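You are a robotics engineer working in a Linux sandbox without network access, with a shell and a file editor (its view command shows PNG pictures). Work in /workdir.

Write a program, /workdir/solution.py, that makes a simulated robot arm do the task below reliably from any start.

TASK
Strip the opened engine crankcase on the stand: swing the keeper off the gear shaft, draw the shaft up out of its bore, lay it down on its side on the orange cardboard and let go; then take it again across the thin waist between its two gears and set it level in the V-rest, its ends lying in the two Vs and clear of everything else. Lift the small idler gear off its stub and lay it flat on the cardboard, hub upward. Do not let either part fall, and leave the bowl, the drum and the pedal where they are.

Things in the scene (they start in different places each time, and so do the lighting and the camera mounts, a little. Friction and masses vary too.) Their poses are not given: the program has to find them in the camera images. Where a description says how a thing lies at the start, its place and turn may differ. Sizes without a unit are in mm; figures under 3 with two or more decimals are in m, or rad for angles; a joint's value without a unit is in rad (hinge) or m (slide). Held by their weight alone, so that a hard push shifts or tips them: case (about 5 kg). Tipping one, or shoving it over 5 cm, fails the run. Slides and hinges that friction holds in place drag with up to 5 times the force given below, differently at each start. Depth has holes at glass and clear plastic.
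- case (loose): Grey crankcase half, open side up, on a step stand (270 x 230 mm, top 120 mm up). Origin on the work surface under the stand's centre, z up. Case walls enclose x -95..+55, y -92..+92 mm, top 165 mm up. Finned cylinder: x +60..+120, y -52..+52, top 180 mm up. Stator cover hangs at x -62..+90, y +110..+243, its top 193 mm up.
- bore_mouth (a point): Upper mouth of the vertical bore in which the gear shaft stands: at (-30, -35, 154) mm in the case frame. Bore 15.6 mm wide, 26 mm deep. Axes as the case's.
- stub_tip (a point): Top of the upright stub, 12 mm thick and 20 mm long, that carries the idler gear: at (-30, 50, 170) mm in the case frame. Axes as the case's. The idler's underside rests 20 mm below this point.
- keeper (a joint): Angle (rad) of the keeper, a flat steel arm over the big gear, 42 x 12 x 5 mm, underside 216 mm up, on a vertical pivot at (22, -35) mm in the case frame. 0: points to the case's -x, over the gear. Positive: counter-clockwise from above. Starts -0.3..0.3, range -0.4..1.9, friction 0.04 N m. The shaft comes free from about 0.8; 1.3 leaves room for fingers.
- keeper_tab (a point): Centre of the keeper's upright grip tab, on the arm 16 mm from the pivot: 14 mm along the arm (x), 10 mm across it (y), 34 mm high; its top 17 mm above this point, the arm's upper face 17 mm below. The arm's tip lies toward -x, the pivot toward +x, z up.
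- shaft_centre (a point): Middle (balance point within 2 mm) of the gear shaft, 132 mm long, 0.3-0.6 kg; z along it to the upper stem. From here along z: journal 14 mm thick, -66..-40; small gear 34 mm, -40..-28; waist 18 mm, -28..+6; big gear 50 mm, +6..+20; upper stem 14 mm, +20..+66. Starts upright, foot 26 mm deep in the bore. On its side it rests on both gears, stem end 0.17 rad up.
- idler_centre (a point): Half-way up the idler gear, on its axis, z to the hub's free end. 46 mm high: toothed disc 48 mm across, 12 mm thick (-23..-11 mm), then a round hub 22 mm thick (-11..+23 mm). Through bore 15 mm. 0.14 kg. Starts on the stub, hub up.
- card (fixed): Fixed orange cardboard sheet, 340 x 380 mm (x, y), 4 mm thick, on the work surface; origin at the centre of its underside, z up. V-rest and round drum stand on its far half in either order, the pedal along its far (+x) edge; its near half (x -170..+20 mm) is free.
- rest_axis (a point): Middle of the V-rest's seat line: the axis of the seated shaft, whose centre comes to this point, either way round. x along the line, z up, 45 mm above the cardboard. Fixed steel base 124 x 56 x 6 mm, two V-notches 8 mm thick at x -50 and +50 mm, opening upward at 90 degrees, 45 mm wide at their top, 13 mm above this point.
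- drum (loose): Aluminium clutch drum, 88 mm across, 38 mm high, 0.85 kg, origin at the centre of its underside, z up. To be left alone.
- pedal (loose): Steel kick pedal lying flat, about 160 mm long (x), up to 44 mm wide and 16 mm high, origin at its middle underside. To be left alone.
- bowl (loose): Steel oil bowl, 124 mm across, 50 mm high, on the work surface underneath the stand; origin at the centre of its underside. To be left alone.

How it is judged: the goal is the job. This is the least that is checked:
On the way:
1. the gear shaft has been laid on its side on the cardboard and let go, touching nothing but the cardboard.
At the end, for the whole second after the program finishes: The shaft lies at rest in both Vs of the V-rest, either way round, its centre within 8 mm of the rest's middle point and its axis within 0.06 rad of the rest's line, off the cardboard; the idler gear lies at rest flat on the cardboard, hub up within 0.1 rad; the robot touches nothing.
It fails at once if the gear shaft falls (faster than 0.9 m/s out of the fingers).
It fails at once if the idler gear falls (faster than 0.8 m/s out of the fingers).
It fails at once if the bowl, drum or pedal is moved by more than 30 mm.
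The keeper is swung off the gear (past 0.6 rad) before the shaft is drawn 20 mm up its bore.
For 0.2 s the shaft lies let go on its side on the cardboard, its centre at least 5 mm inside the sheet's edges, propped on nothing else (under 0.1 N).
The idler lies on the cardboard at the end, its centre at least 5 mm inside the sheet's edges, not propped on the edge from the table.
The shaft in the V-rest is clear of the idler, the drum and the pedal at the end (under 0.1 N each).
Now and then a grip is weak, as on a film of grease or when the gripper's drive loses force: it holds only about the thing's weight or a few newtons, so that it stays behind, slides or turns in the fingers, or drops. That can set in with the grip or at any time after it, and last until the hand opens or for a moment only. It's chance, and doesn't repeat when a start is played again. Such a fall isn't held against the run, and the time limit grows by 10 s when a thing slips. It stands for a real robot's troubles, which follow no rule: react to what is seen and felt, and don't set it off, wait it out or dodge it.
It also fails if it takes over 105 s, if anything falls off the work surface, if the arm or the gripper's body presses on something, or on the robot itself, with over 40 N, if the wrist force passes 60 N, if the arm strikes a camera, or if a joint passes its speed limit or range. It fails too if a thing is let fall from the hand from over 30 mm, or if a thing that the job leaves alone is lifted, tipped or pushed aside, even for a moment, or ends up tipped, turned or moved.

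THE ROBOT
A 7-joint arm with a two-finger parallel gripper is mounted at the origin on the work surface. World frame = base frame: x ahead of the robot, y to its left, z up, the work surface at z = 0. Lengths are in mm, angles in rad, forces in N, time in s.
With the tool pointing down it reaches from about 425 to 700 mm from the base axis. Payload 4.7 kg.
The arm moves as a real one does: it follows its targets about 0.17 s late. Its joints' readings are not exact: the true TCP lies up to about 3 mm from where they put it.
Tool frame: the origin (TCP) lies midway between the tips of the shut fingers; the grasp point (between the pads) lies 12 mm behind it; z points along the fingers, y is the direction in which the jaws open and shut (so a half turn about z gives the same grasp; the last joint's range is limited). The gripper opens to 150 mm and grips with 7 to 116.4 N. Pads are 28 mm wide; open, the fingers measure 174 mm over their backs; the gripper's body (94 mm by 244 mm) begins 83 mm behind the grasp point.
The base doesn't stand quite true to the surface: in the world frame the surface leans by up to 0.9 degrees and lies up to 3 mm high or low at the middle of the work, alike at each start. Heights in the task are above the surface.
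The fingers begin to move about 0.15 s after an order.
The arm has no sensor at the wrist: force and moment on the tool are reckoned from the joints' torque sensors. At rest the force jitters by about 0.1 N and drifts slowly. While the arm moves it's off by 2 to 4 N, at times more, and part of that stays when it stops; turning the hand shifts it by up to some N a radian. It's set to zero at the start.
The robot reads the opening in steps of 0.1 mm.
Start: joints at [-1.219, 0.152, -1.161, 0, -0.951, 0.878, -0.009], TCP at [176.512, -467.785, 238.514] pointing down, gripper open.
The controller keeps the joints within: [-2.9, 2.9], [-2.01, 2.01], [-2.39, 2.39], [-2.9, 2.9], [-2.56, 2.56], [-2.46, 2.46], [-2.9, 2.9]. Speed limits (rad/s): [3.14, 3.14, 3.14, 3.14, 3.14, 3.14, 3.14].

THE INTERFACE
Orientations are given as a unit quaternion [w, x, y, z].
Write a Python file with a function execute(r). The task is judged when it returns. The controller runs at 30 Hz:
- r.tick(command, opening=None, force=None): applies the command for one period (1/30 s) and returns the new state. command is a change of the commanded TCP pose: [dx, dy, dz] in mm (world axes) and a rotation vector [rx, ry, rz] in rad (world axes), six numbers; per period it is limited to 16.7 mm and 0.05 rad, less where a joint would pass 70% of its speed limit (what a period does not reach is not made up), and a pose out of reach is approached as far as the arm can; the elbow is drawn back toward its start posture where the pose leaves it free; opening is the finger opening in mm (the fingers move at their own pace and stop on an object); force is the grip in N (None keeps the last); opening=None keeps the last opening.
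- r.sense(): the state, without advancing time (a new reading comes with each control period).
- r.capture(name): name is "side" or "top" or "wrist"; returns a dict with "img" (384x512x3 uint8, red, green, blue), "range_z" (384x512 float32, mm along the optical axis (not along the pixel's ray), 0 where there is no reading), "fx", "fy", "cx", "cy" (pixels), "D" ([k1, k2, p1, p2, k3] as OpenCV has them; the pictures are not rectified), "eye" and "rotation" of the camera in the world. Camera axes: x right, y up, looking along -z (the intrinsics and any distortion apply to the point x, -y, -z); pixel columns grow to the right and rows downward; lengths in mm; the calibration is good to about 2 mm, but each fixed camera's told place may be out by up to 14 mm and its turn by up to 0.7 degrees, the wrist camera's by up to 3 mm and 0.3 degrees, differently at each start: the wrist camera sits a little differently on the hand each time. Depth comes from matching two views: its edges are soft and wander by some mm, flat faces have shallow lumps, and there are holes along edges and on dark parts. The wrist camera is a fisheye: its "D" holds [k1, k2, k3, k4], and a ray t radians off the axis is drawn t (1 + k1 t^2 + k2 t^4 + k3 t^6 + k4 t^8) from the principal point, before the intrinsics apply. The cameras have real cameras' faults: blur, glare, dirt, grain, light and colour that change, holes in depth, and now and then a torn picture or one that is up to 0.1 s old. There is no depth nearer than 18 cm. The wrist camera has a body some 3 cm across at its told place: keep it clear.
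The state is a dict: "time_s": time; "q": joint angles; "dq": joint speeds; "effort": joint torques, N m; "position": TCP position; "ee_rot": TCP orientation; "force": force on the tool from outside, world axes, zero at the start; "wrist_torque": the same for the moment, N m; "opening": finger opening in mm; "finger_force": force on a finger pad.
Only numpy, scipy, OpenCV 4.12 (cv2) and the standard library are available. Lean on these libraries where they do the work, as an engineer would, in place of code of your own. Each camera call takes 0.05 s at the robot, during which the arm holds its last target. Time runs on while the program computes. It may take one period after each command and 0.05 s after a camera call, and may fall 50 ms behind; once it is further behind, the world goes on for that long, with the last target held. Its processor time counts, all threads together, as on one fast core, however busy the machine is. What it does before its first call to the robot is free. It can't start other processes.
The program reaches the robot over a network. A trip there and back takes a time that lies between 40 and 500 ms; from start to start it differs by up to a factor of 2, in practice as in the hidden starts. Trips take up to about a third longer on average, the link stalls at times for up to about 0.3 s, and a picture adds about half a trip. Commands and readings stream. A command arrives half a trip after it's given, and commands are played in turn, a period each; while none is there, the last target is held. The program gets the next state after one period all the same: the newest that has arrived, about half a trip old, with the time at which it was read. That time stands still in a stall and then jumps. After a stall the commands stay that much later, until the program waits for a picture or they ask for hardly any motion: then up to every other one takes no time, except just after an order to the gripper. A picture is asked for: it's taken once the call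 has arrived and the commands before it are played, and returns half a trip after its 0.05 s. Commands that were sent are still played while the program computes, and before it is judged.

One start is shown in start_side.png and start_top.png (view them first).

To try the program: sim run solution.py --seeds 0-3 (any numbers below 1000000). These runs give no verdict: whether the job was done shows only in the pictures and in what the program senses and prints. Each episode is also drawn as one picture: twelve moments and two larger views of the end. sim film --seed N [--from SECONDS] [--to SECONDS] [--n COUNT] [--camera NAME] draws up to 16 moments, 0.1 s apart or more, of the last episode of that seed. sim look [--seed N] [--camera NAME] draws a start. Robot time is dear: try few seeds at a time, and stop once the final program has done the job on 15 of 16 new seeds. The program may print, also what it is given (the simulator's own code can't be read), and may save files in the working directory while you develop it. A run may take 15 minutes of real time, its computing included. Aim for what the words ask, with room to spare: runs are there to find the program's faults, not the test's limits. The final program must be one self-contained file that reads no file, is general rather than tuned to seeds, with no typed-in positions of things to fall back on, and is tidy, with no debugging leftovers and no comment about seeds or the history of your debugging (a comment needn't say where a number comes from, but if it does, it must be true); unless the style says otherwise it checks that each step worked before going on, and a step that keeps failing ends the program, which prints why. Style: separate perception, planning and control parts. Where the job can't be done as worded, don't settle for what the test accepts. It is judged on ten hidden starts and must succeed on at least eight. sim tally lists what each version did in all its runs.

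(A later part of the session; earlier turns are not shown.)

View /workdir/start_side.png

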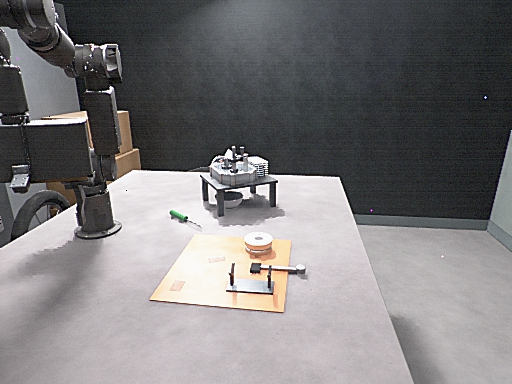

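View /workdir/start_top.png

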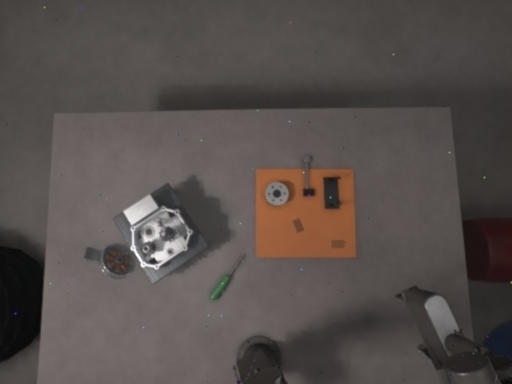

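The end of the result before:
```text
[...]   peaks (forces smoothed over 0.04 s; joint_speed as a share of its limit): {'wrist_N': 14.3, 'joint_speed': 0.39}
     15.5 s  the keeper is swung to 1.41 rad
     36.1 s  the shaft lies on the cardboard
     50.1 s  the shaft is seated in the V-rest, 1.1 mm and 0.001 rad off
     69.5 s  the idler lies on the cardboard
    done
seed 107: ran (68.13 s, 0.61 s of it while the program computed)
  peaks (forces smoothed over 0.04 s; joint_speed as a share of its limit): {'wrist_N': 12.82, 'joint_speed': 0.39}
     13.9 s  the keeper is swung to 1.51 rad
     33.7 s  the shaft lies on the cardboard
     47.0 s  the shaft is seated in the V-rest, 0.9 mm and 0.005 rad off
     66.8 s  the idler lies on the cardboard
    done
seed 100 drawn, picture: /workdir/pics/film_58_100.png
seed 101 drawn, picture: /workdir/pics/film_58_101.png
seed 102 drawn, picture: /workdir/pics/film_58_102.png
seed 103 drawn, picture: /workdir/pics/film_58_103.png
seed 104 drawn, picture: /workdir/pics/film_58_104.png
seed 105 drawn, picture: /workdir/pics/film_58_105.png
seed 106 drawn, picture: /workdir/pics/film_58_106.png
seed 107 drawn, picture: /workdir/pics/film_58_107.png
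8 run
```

```bash
cd /workdir && sim run solution.py --seeds 108-115 | grep -v printed; python3 - <<'E'
import cv2,glob,numpy as np
for n,r in enumerate((range(100,108),range(108,116))):
    I=[cv2.imread(glob.glob(f'/workdir/pics/film_*_{s}.png')[0])[675:] for s in r]
    I=[cv2.resize(np.hstack([i[:300,100:500],i[100:400,700:1100]]),None,fx=1.2,fy=1.2) for i in I]
    cv2.imwrite(f'/workdir/dev/end{n}.png',np.vstack([np.hstack(I[k:k+2]) for k in (0,2,4,6)]))
E
```

View /workdir/dev/end0.png

View /workdir/dev/end1.png

```text
seed 108: ran (71.65 s, 0.56 s of it while the program computed)
  peaks (forces smoothed over 0.04 s; joint_speed as a share of its limit): {'wrist_N': 14.45, 'joint_speed': 0.36}
     14.9 s  the keeper is swung to 1.49 rad
     19.4 s  the grip is weak: taking hold again
     36.5 s  the shaft lies on the cardboard
     49.3 s  the shaft is seated in the V-rest, 1.2 mm and 0.003 rad off
     56.4 s  the grip is weak: taking hold again
     57.6 s  the grip is weak: taking hold again
     70.3 s  the idler lies on the cardboard
    done
seed 109: ran (67.57 s, 0.49 s of it while the program computed)
  peaks (forces smoothed over 0.04 s; joint_speed as a share of its limit): {'wrist_N': 16.49, 'joint_speed': 0.4}
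     14.3 s  the keeper is swung to 1.41 rad
     34.1 s  the shaft lies on the cardboard
     47.2 s  the shaft is seated in the V-rest, 0.8 mm and 0.004 rad off
     66.2 s  the idler lies on the cardboard
    done
seed 110: ran (66.18 s, 0.62 s of it while the program computed)
  peaks (forces smoothed over 0.04 s; joint_speed as a share of its limit): {'wrist_N': 14.09, 'joint_speed': 0.37}
     13.7 s  the keeper is swung to 1.43 rad
     33.6 s  the shaft lies on the cardboard
     46.3 s  the shaft is seated in the V-rest, 1.2 mm and 0.007 rad off
     64.8 s  the idler lies on the cardboard
    done
seed 111: ran (67.09 s, 0.52 s of it while the program computed)
  peaks (forces smoothed over 0.04 s; joint_speed as a share of its limit): {'wrist_N': 14.28, 'joint_speed': 0.4}
     13.9 s  the keeper is swung to 1.50 rad
     19.0 s  the grip is weak: taking hold again
     35.8 s  the shaft lies on the cardboard
     48.1 s  the shaft is seated in the V-rest, 0.9 mm and 0.001 rad off
     65.7 s  the idler lies on the cardboard
    done
seed 112: ran (69.39 s, 0.58 s of it while the program computed)
  peaks (forces smoothed over 0.04 s; joint_speed as a share of its limit): {'wrist_N': 16.83, 'joint_speed': 0.36}
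     15.9 s  the keeper is swung to 1.51 rad
     36.6 s  the shaft lies on the cardboard
     49.6 s  the shaft is seated in the V-rest, 0.9 mm and 0.001 rad off
     68.0 s  the idler lies on the cardboard
    done
seed 113: ran (68.75 s, 0.58 s of it while the program computed)
  peaks (forces smoothed over 0.04 s; joint_speed as a share of its limit): {'wrist_N': 14.9, 'joint_speed': 0.39}
     14.0 s  the keeper is swung to 1.50 rad
     34.2 s  the shaft lies on the cardboard
     47.2 s  the shaft is seated in the V-rest, 1.5 mm and 0.006 rad off
     67.4 s  the idler lies on the cardboard
    done
seed 114: ran (68.44 s, 0.57 s of it while the program computed)
  peaks (forces smoothed over 0.04 s; joint_speed as a share of its limit): {'wrist_N': 13.84, 'joint_speed': 0.35}
     13.8 s  the keeper is swung to 1.48 rad
     33.6 s  the shaft lies on the cardboard
     37.9 s  the grip is weak: taking hold again
     48.5 s  the shaft is seated in the V-rest, 2.1 mm and 0.002 rad off
     67.1 s  the idler lies on the cardboard
    done
seed 115: ran (67.11 s, 0.62 s of it while the program computed)
  peaks (forces smoothed over 0.04 s; joint_speed as a share of its limit): {'wrist_N': 11.08, 'joint_speed': 0.36}
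     13.9 s  the keeper is swung to 1.41 rad
     33.4 s  the shaft lies on the cardboard
     47.3 s  the shaft is seated in the V-rest, 1.2 mm and 0.003 rad off
     65.8 s  the idler lies on the cardboard
    done
seed 108 drawn, picture: /workdir/pics/film_66_108.png
seed 109 drawn, picture: /workdir/pics/film_66_109.png
seed 110 drawn, picture: /workdir/pics/film_66_110.png
seed 111 drawn, picture: /workdir/pics/film_66_111.png
seed 112 drawn, picture: /workdir/pics/film_66_112.png
seed 113 drawn, picture: /workdir/pics/film_66_113.png
seed 114 drawn, picture: /workdir/pics/film_66_114.png
seed 115 drawn, picture: /workdir/pics/film_66_115.png
8 run
```

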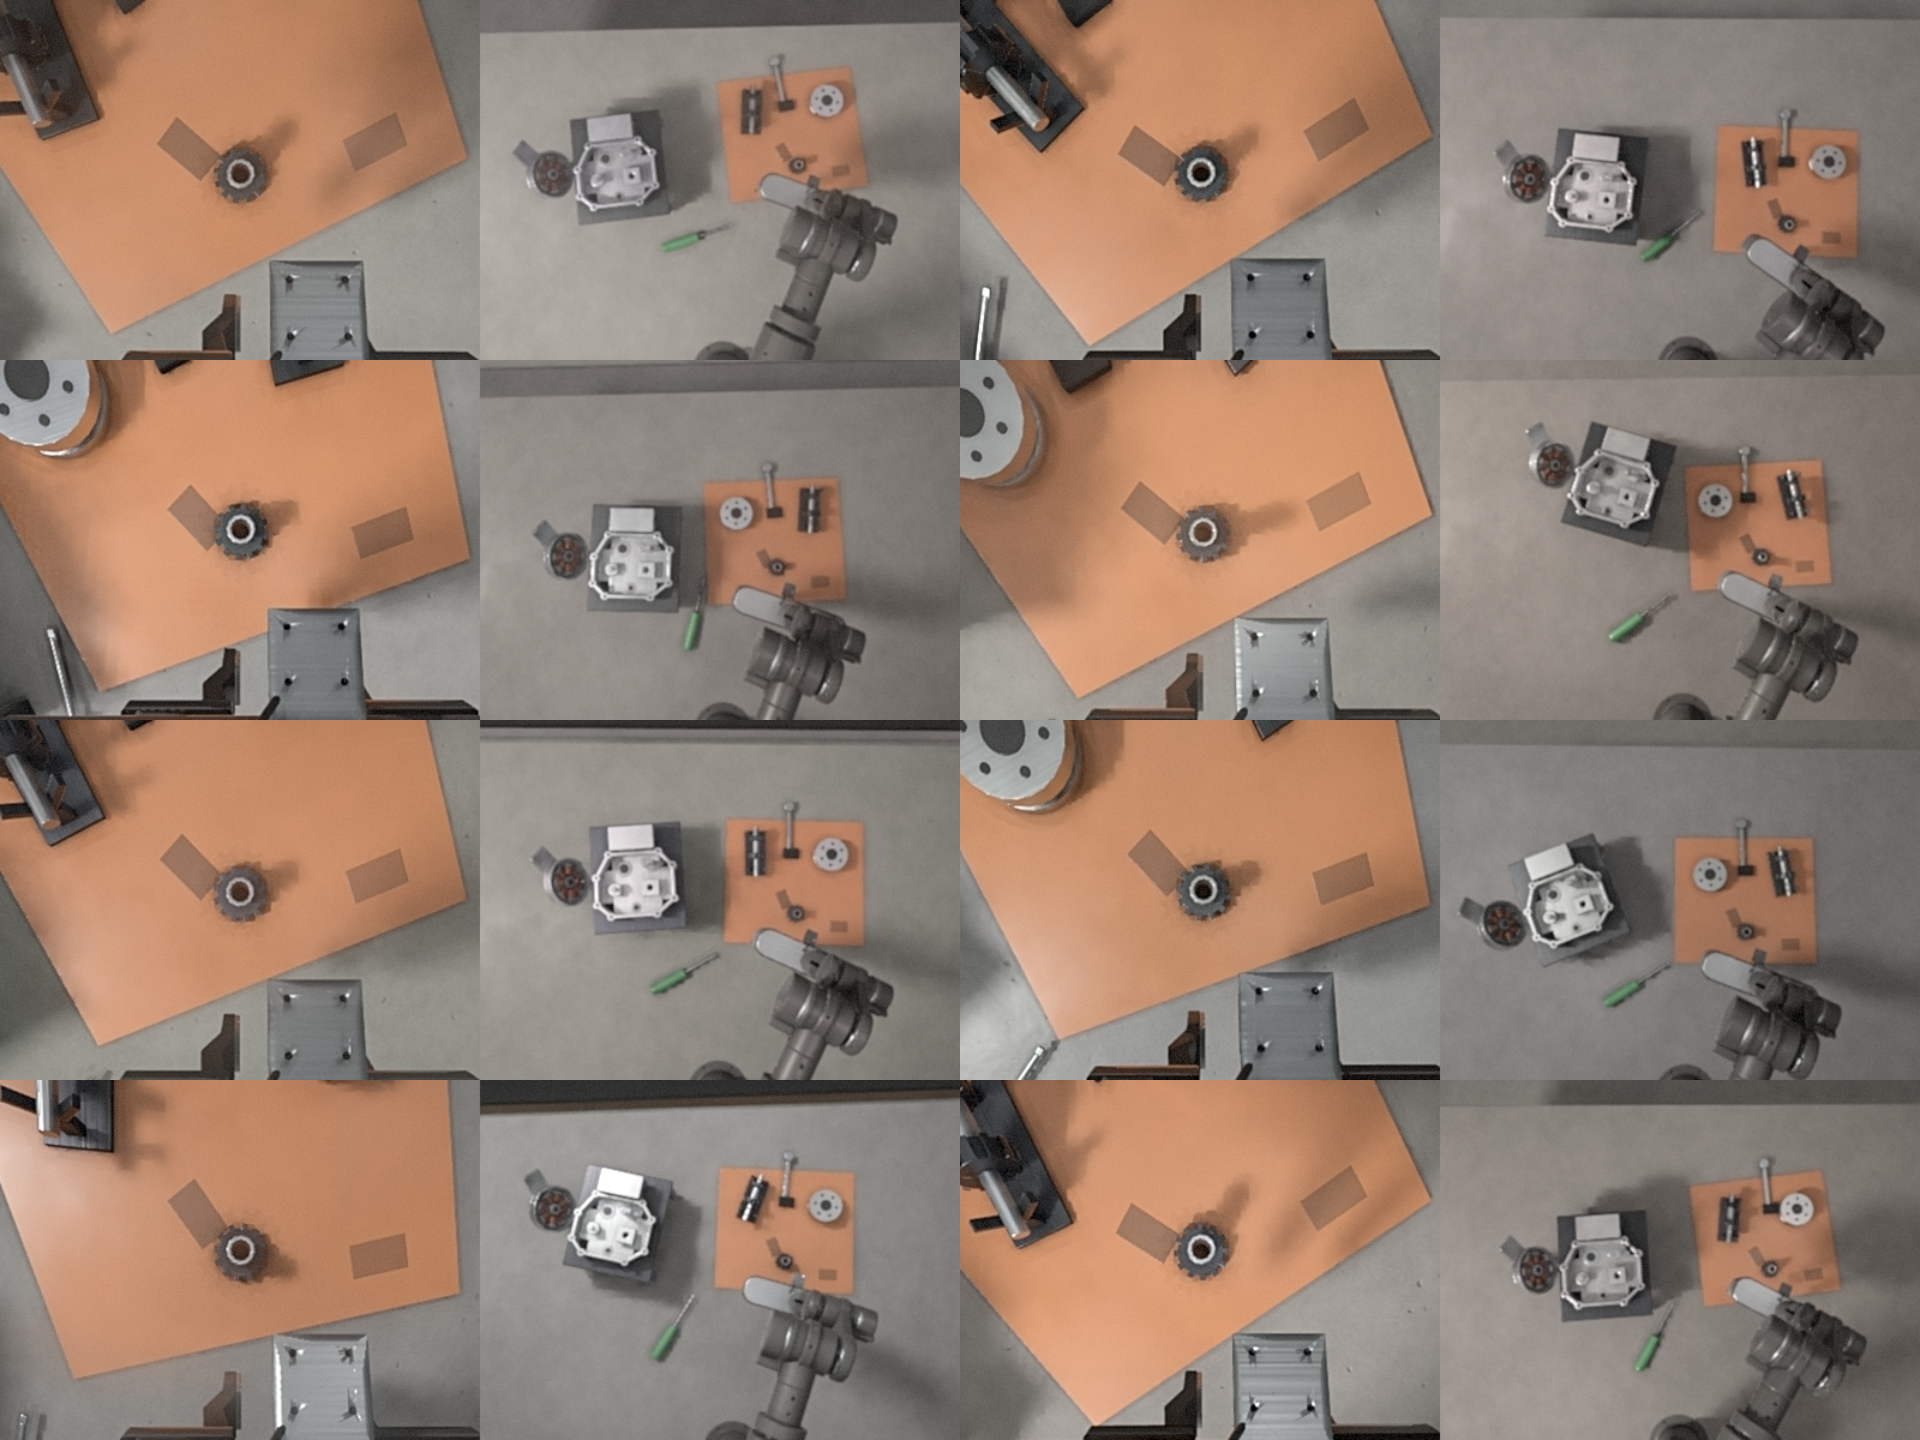

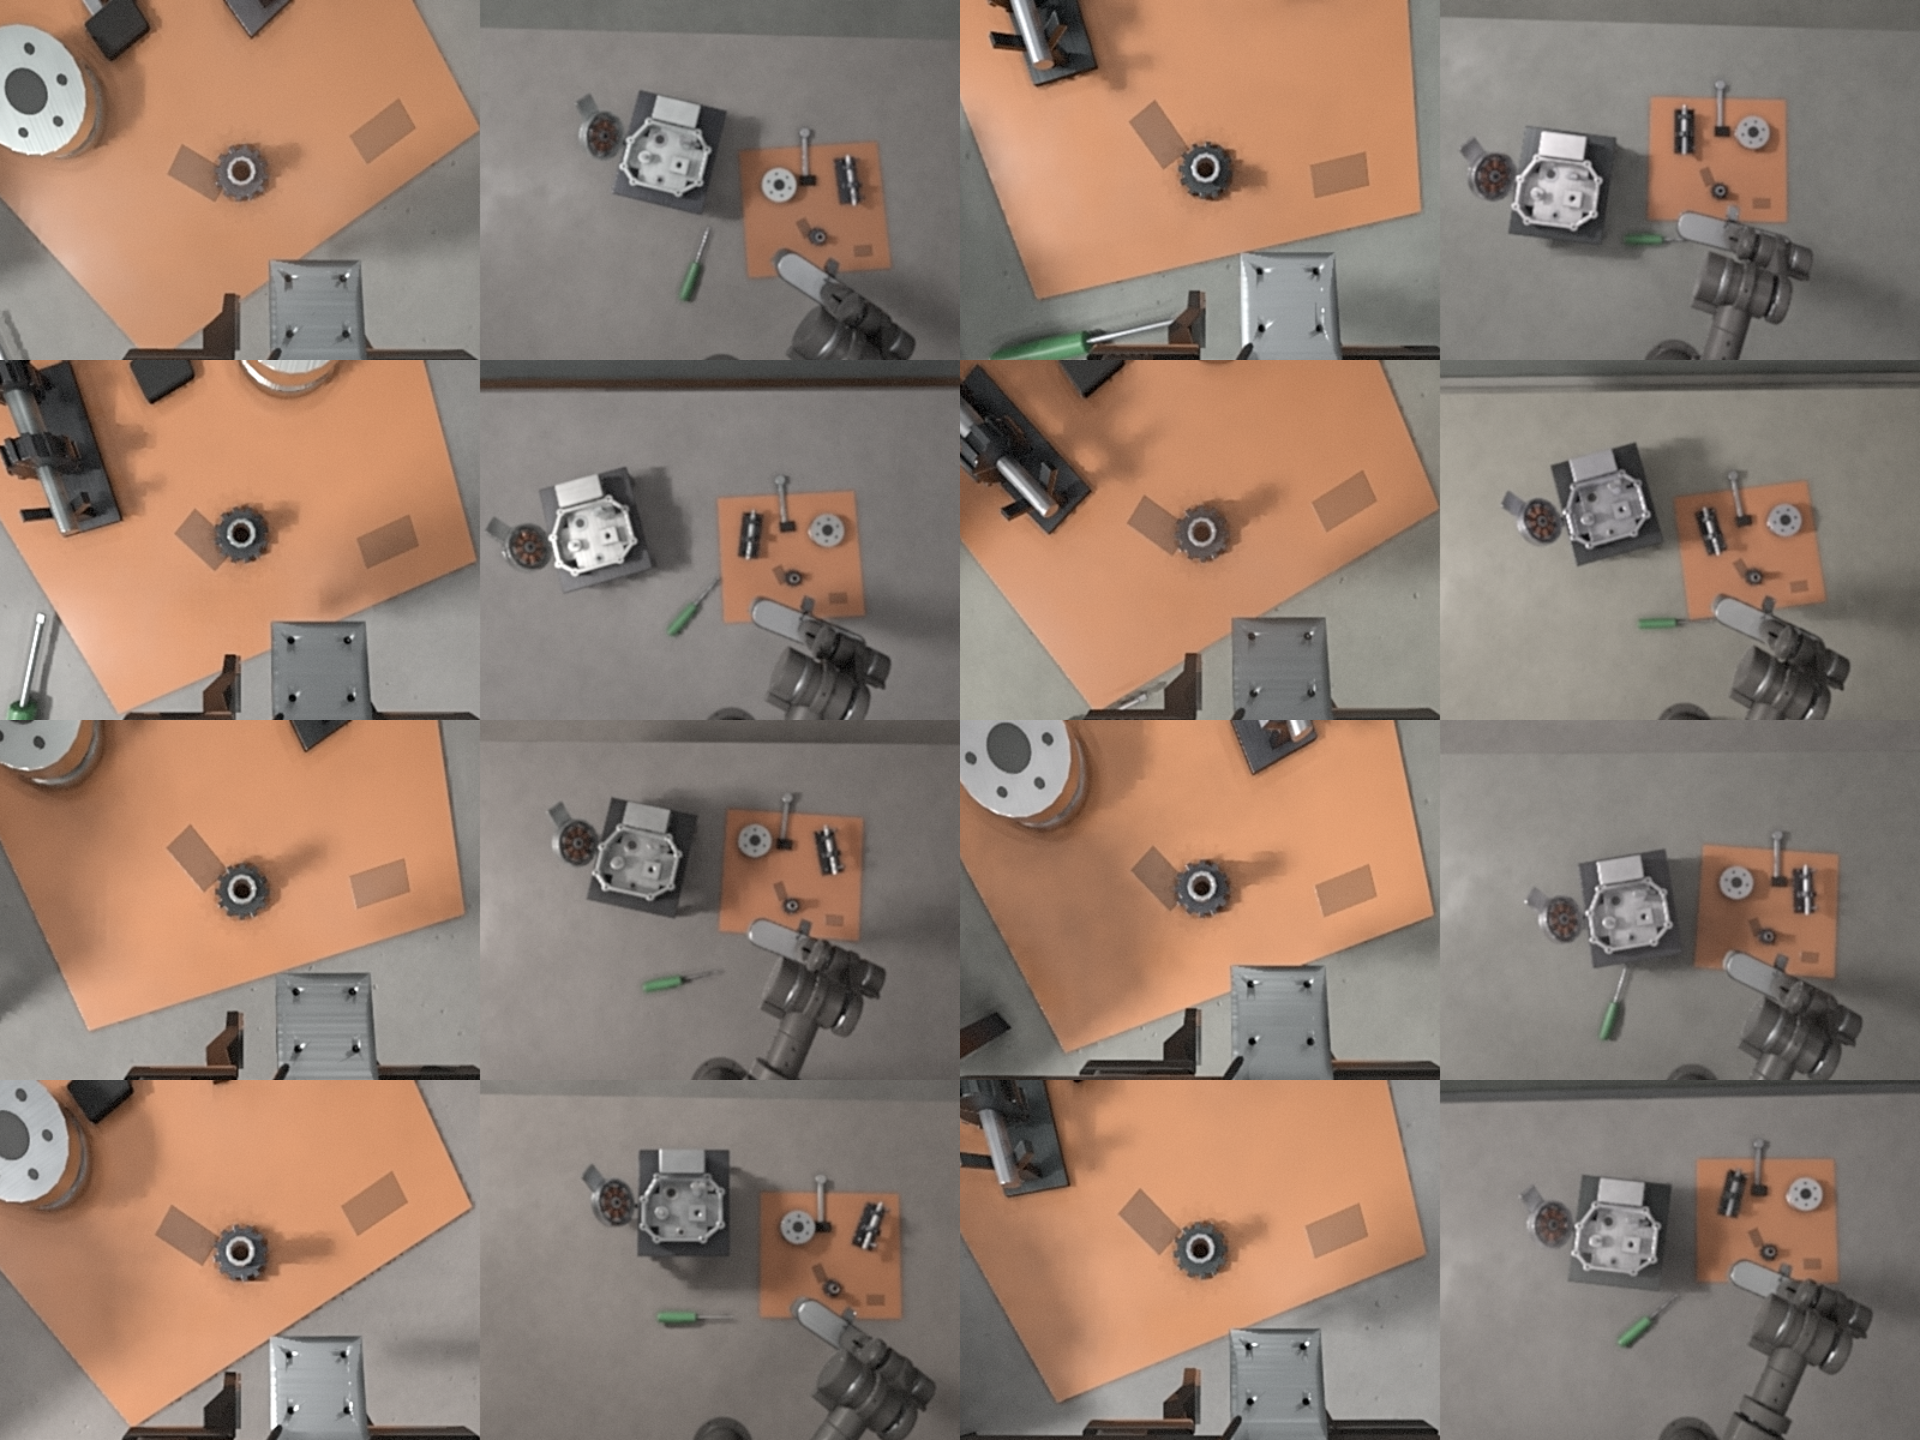

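```bash
cd /workdir && python3 - <<'E'
import cv2,glob,numpy as np,subprocess
rows=[]
for s in (107,108,109,114):
    p=subprocess.run(f'sim look --seed {s} --camera top',shell=True,capture_output=True,text=True).stdout.split()[-1]
    a=cv2.resize(cv2.imread(p),(600,450));b=cv2.imread(glob.glob(f'pics/film_*_{s}.png')[0])[675:,600:]
    rows.append(cv2.resize(np.hstack([i[140:340,110:460] for i in (a,b,cv2.addWeighted(a,.5,b,.5,0))]),None,fx=1.7,fy=1.7))
cv2.imwrite('dev/cmp.png',np.vstack(rows))
E
sim tally; rm -rf m.png m2.png __pycache__; grep -n -i -E 'seed|open\(|TRACE' solution.py
```

View /workdir/dev/cmp.png

```text
version 1, dev/ex1.py: 1 runs, on seeds 0; peak wrist force 6 N, highest fall 0 mm, largest shift of a thing to be left alone 0 mm
version 2, dev/rec.py: 1 runs, on seeds 0; peak wrist force 13 N, highest fall 0 mm, largest shift of a thing to be left alone 0 mm
version 3, dev/rec.py: 4 runs, on seeds 1-4; peak wrist force 18 N, highest fall 0 mm, largest shift of a thing to be left alone 0 mm
version 4, dev/sv.py: 24 runs, on seeds 5-28; peak wrist force 4 N, highest fall 0 mm, largest shift of a thing to be left alone 0 mm
version 5, dev/rec.py: 4 runs, on seeds 3-6; peak wrist force 14 N, highest fall 0 mm, largest shift of a thing to be left alone 0 mm
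version 6, dev/rec.py: 4 runs, on seeds 3-6; peak wrist force 15 N, highest fall 225 mm, largest shift of a thing to be left alone 1 mm
version 7, dev/rec.py: 8 runs, on seeds 7-14; peak wrist force 19 N, highest fall 0 mm, largest shift of a thing to be left alone 0 mm
version 8, dev/rec.py: 4 runs, on seeds 7-10; peak wrist force 19 N, highest fall 243 mm, largest shift of a thing to be left alone 0 mm
version 9, solution.py as it stands: 16 runs, on seeds 100-115; peak wrist force 17 N, highest fall 0 mm, largest shift of a thing to be left alone 0 mm
```

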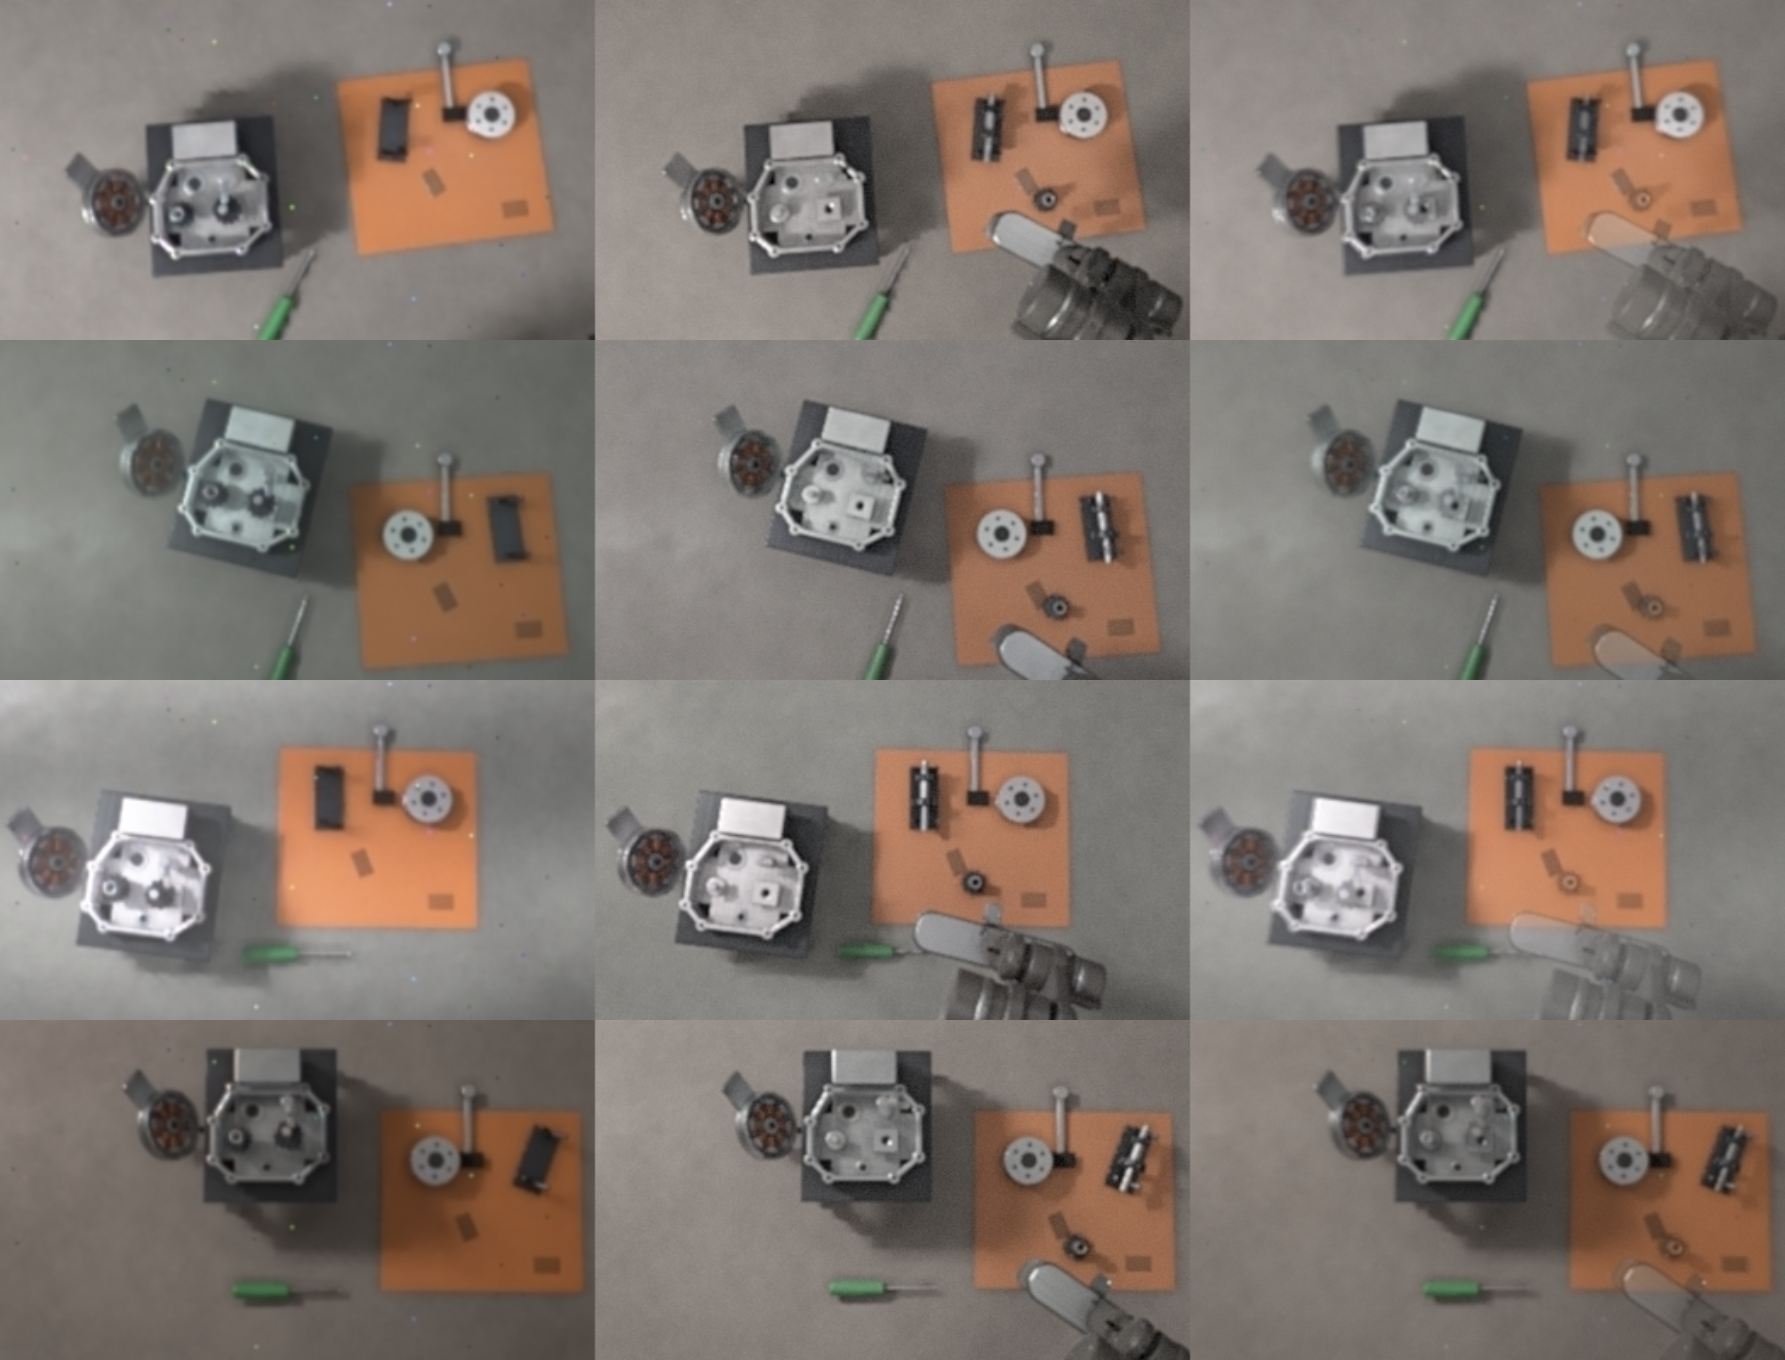

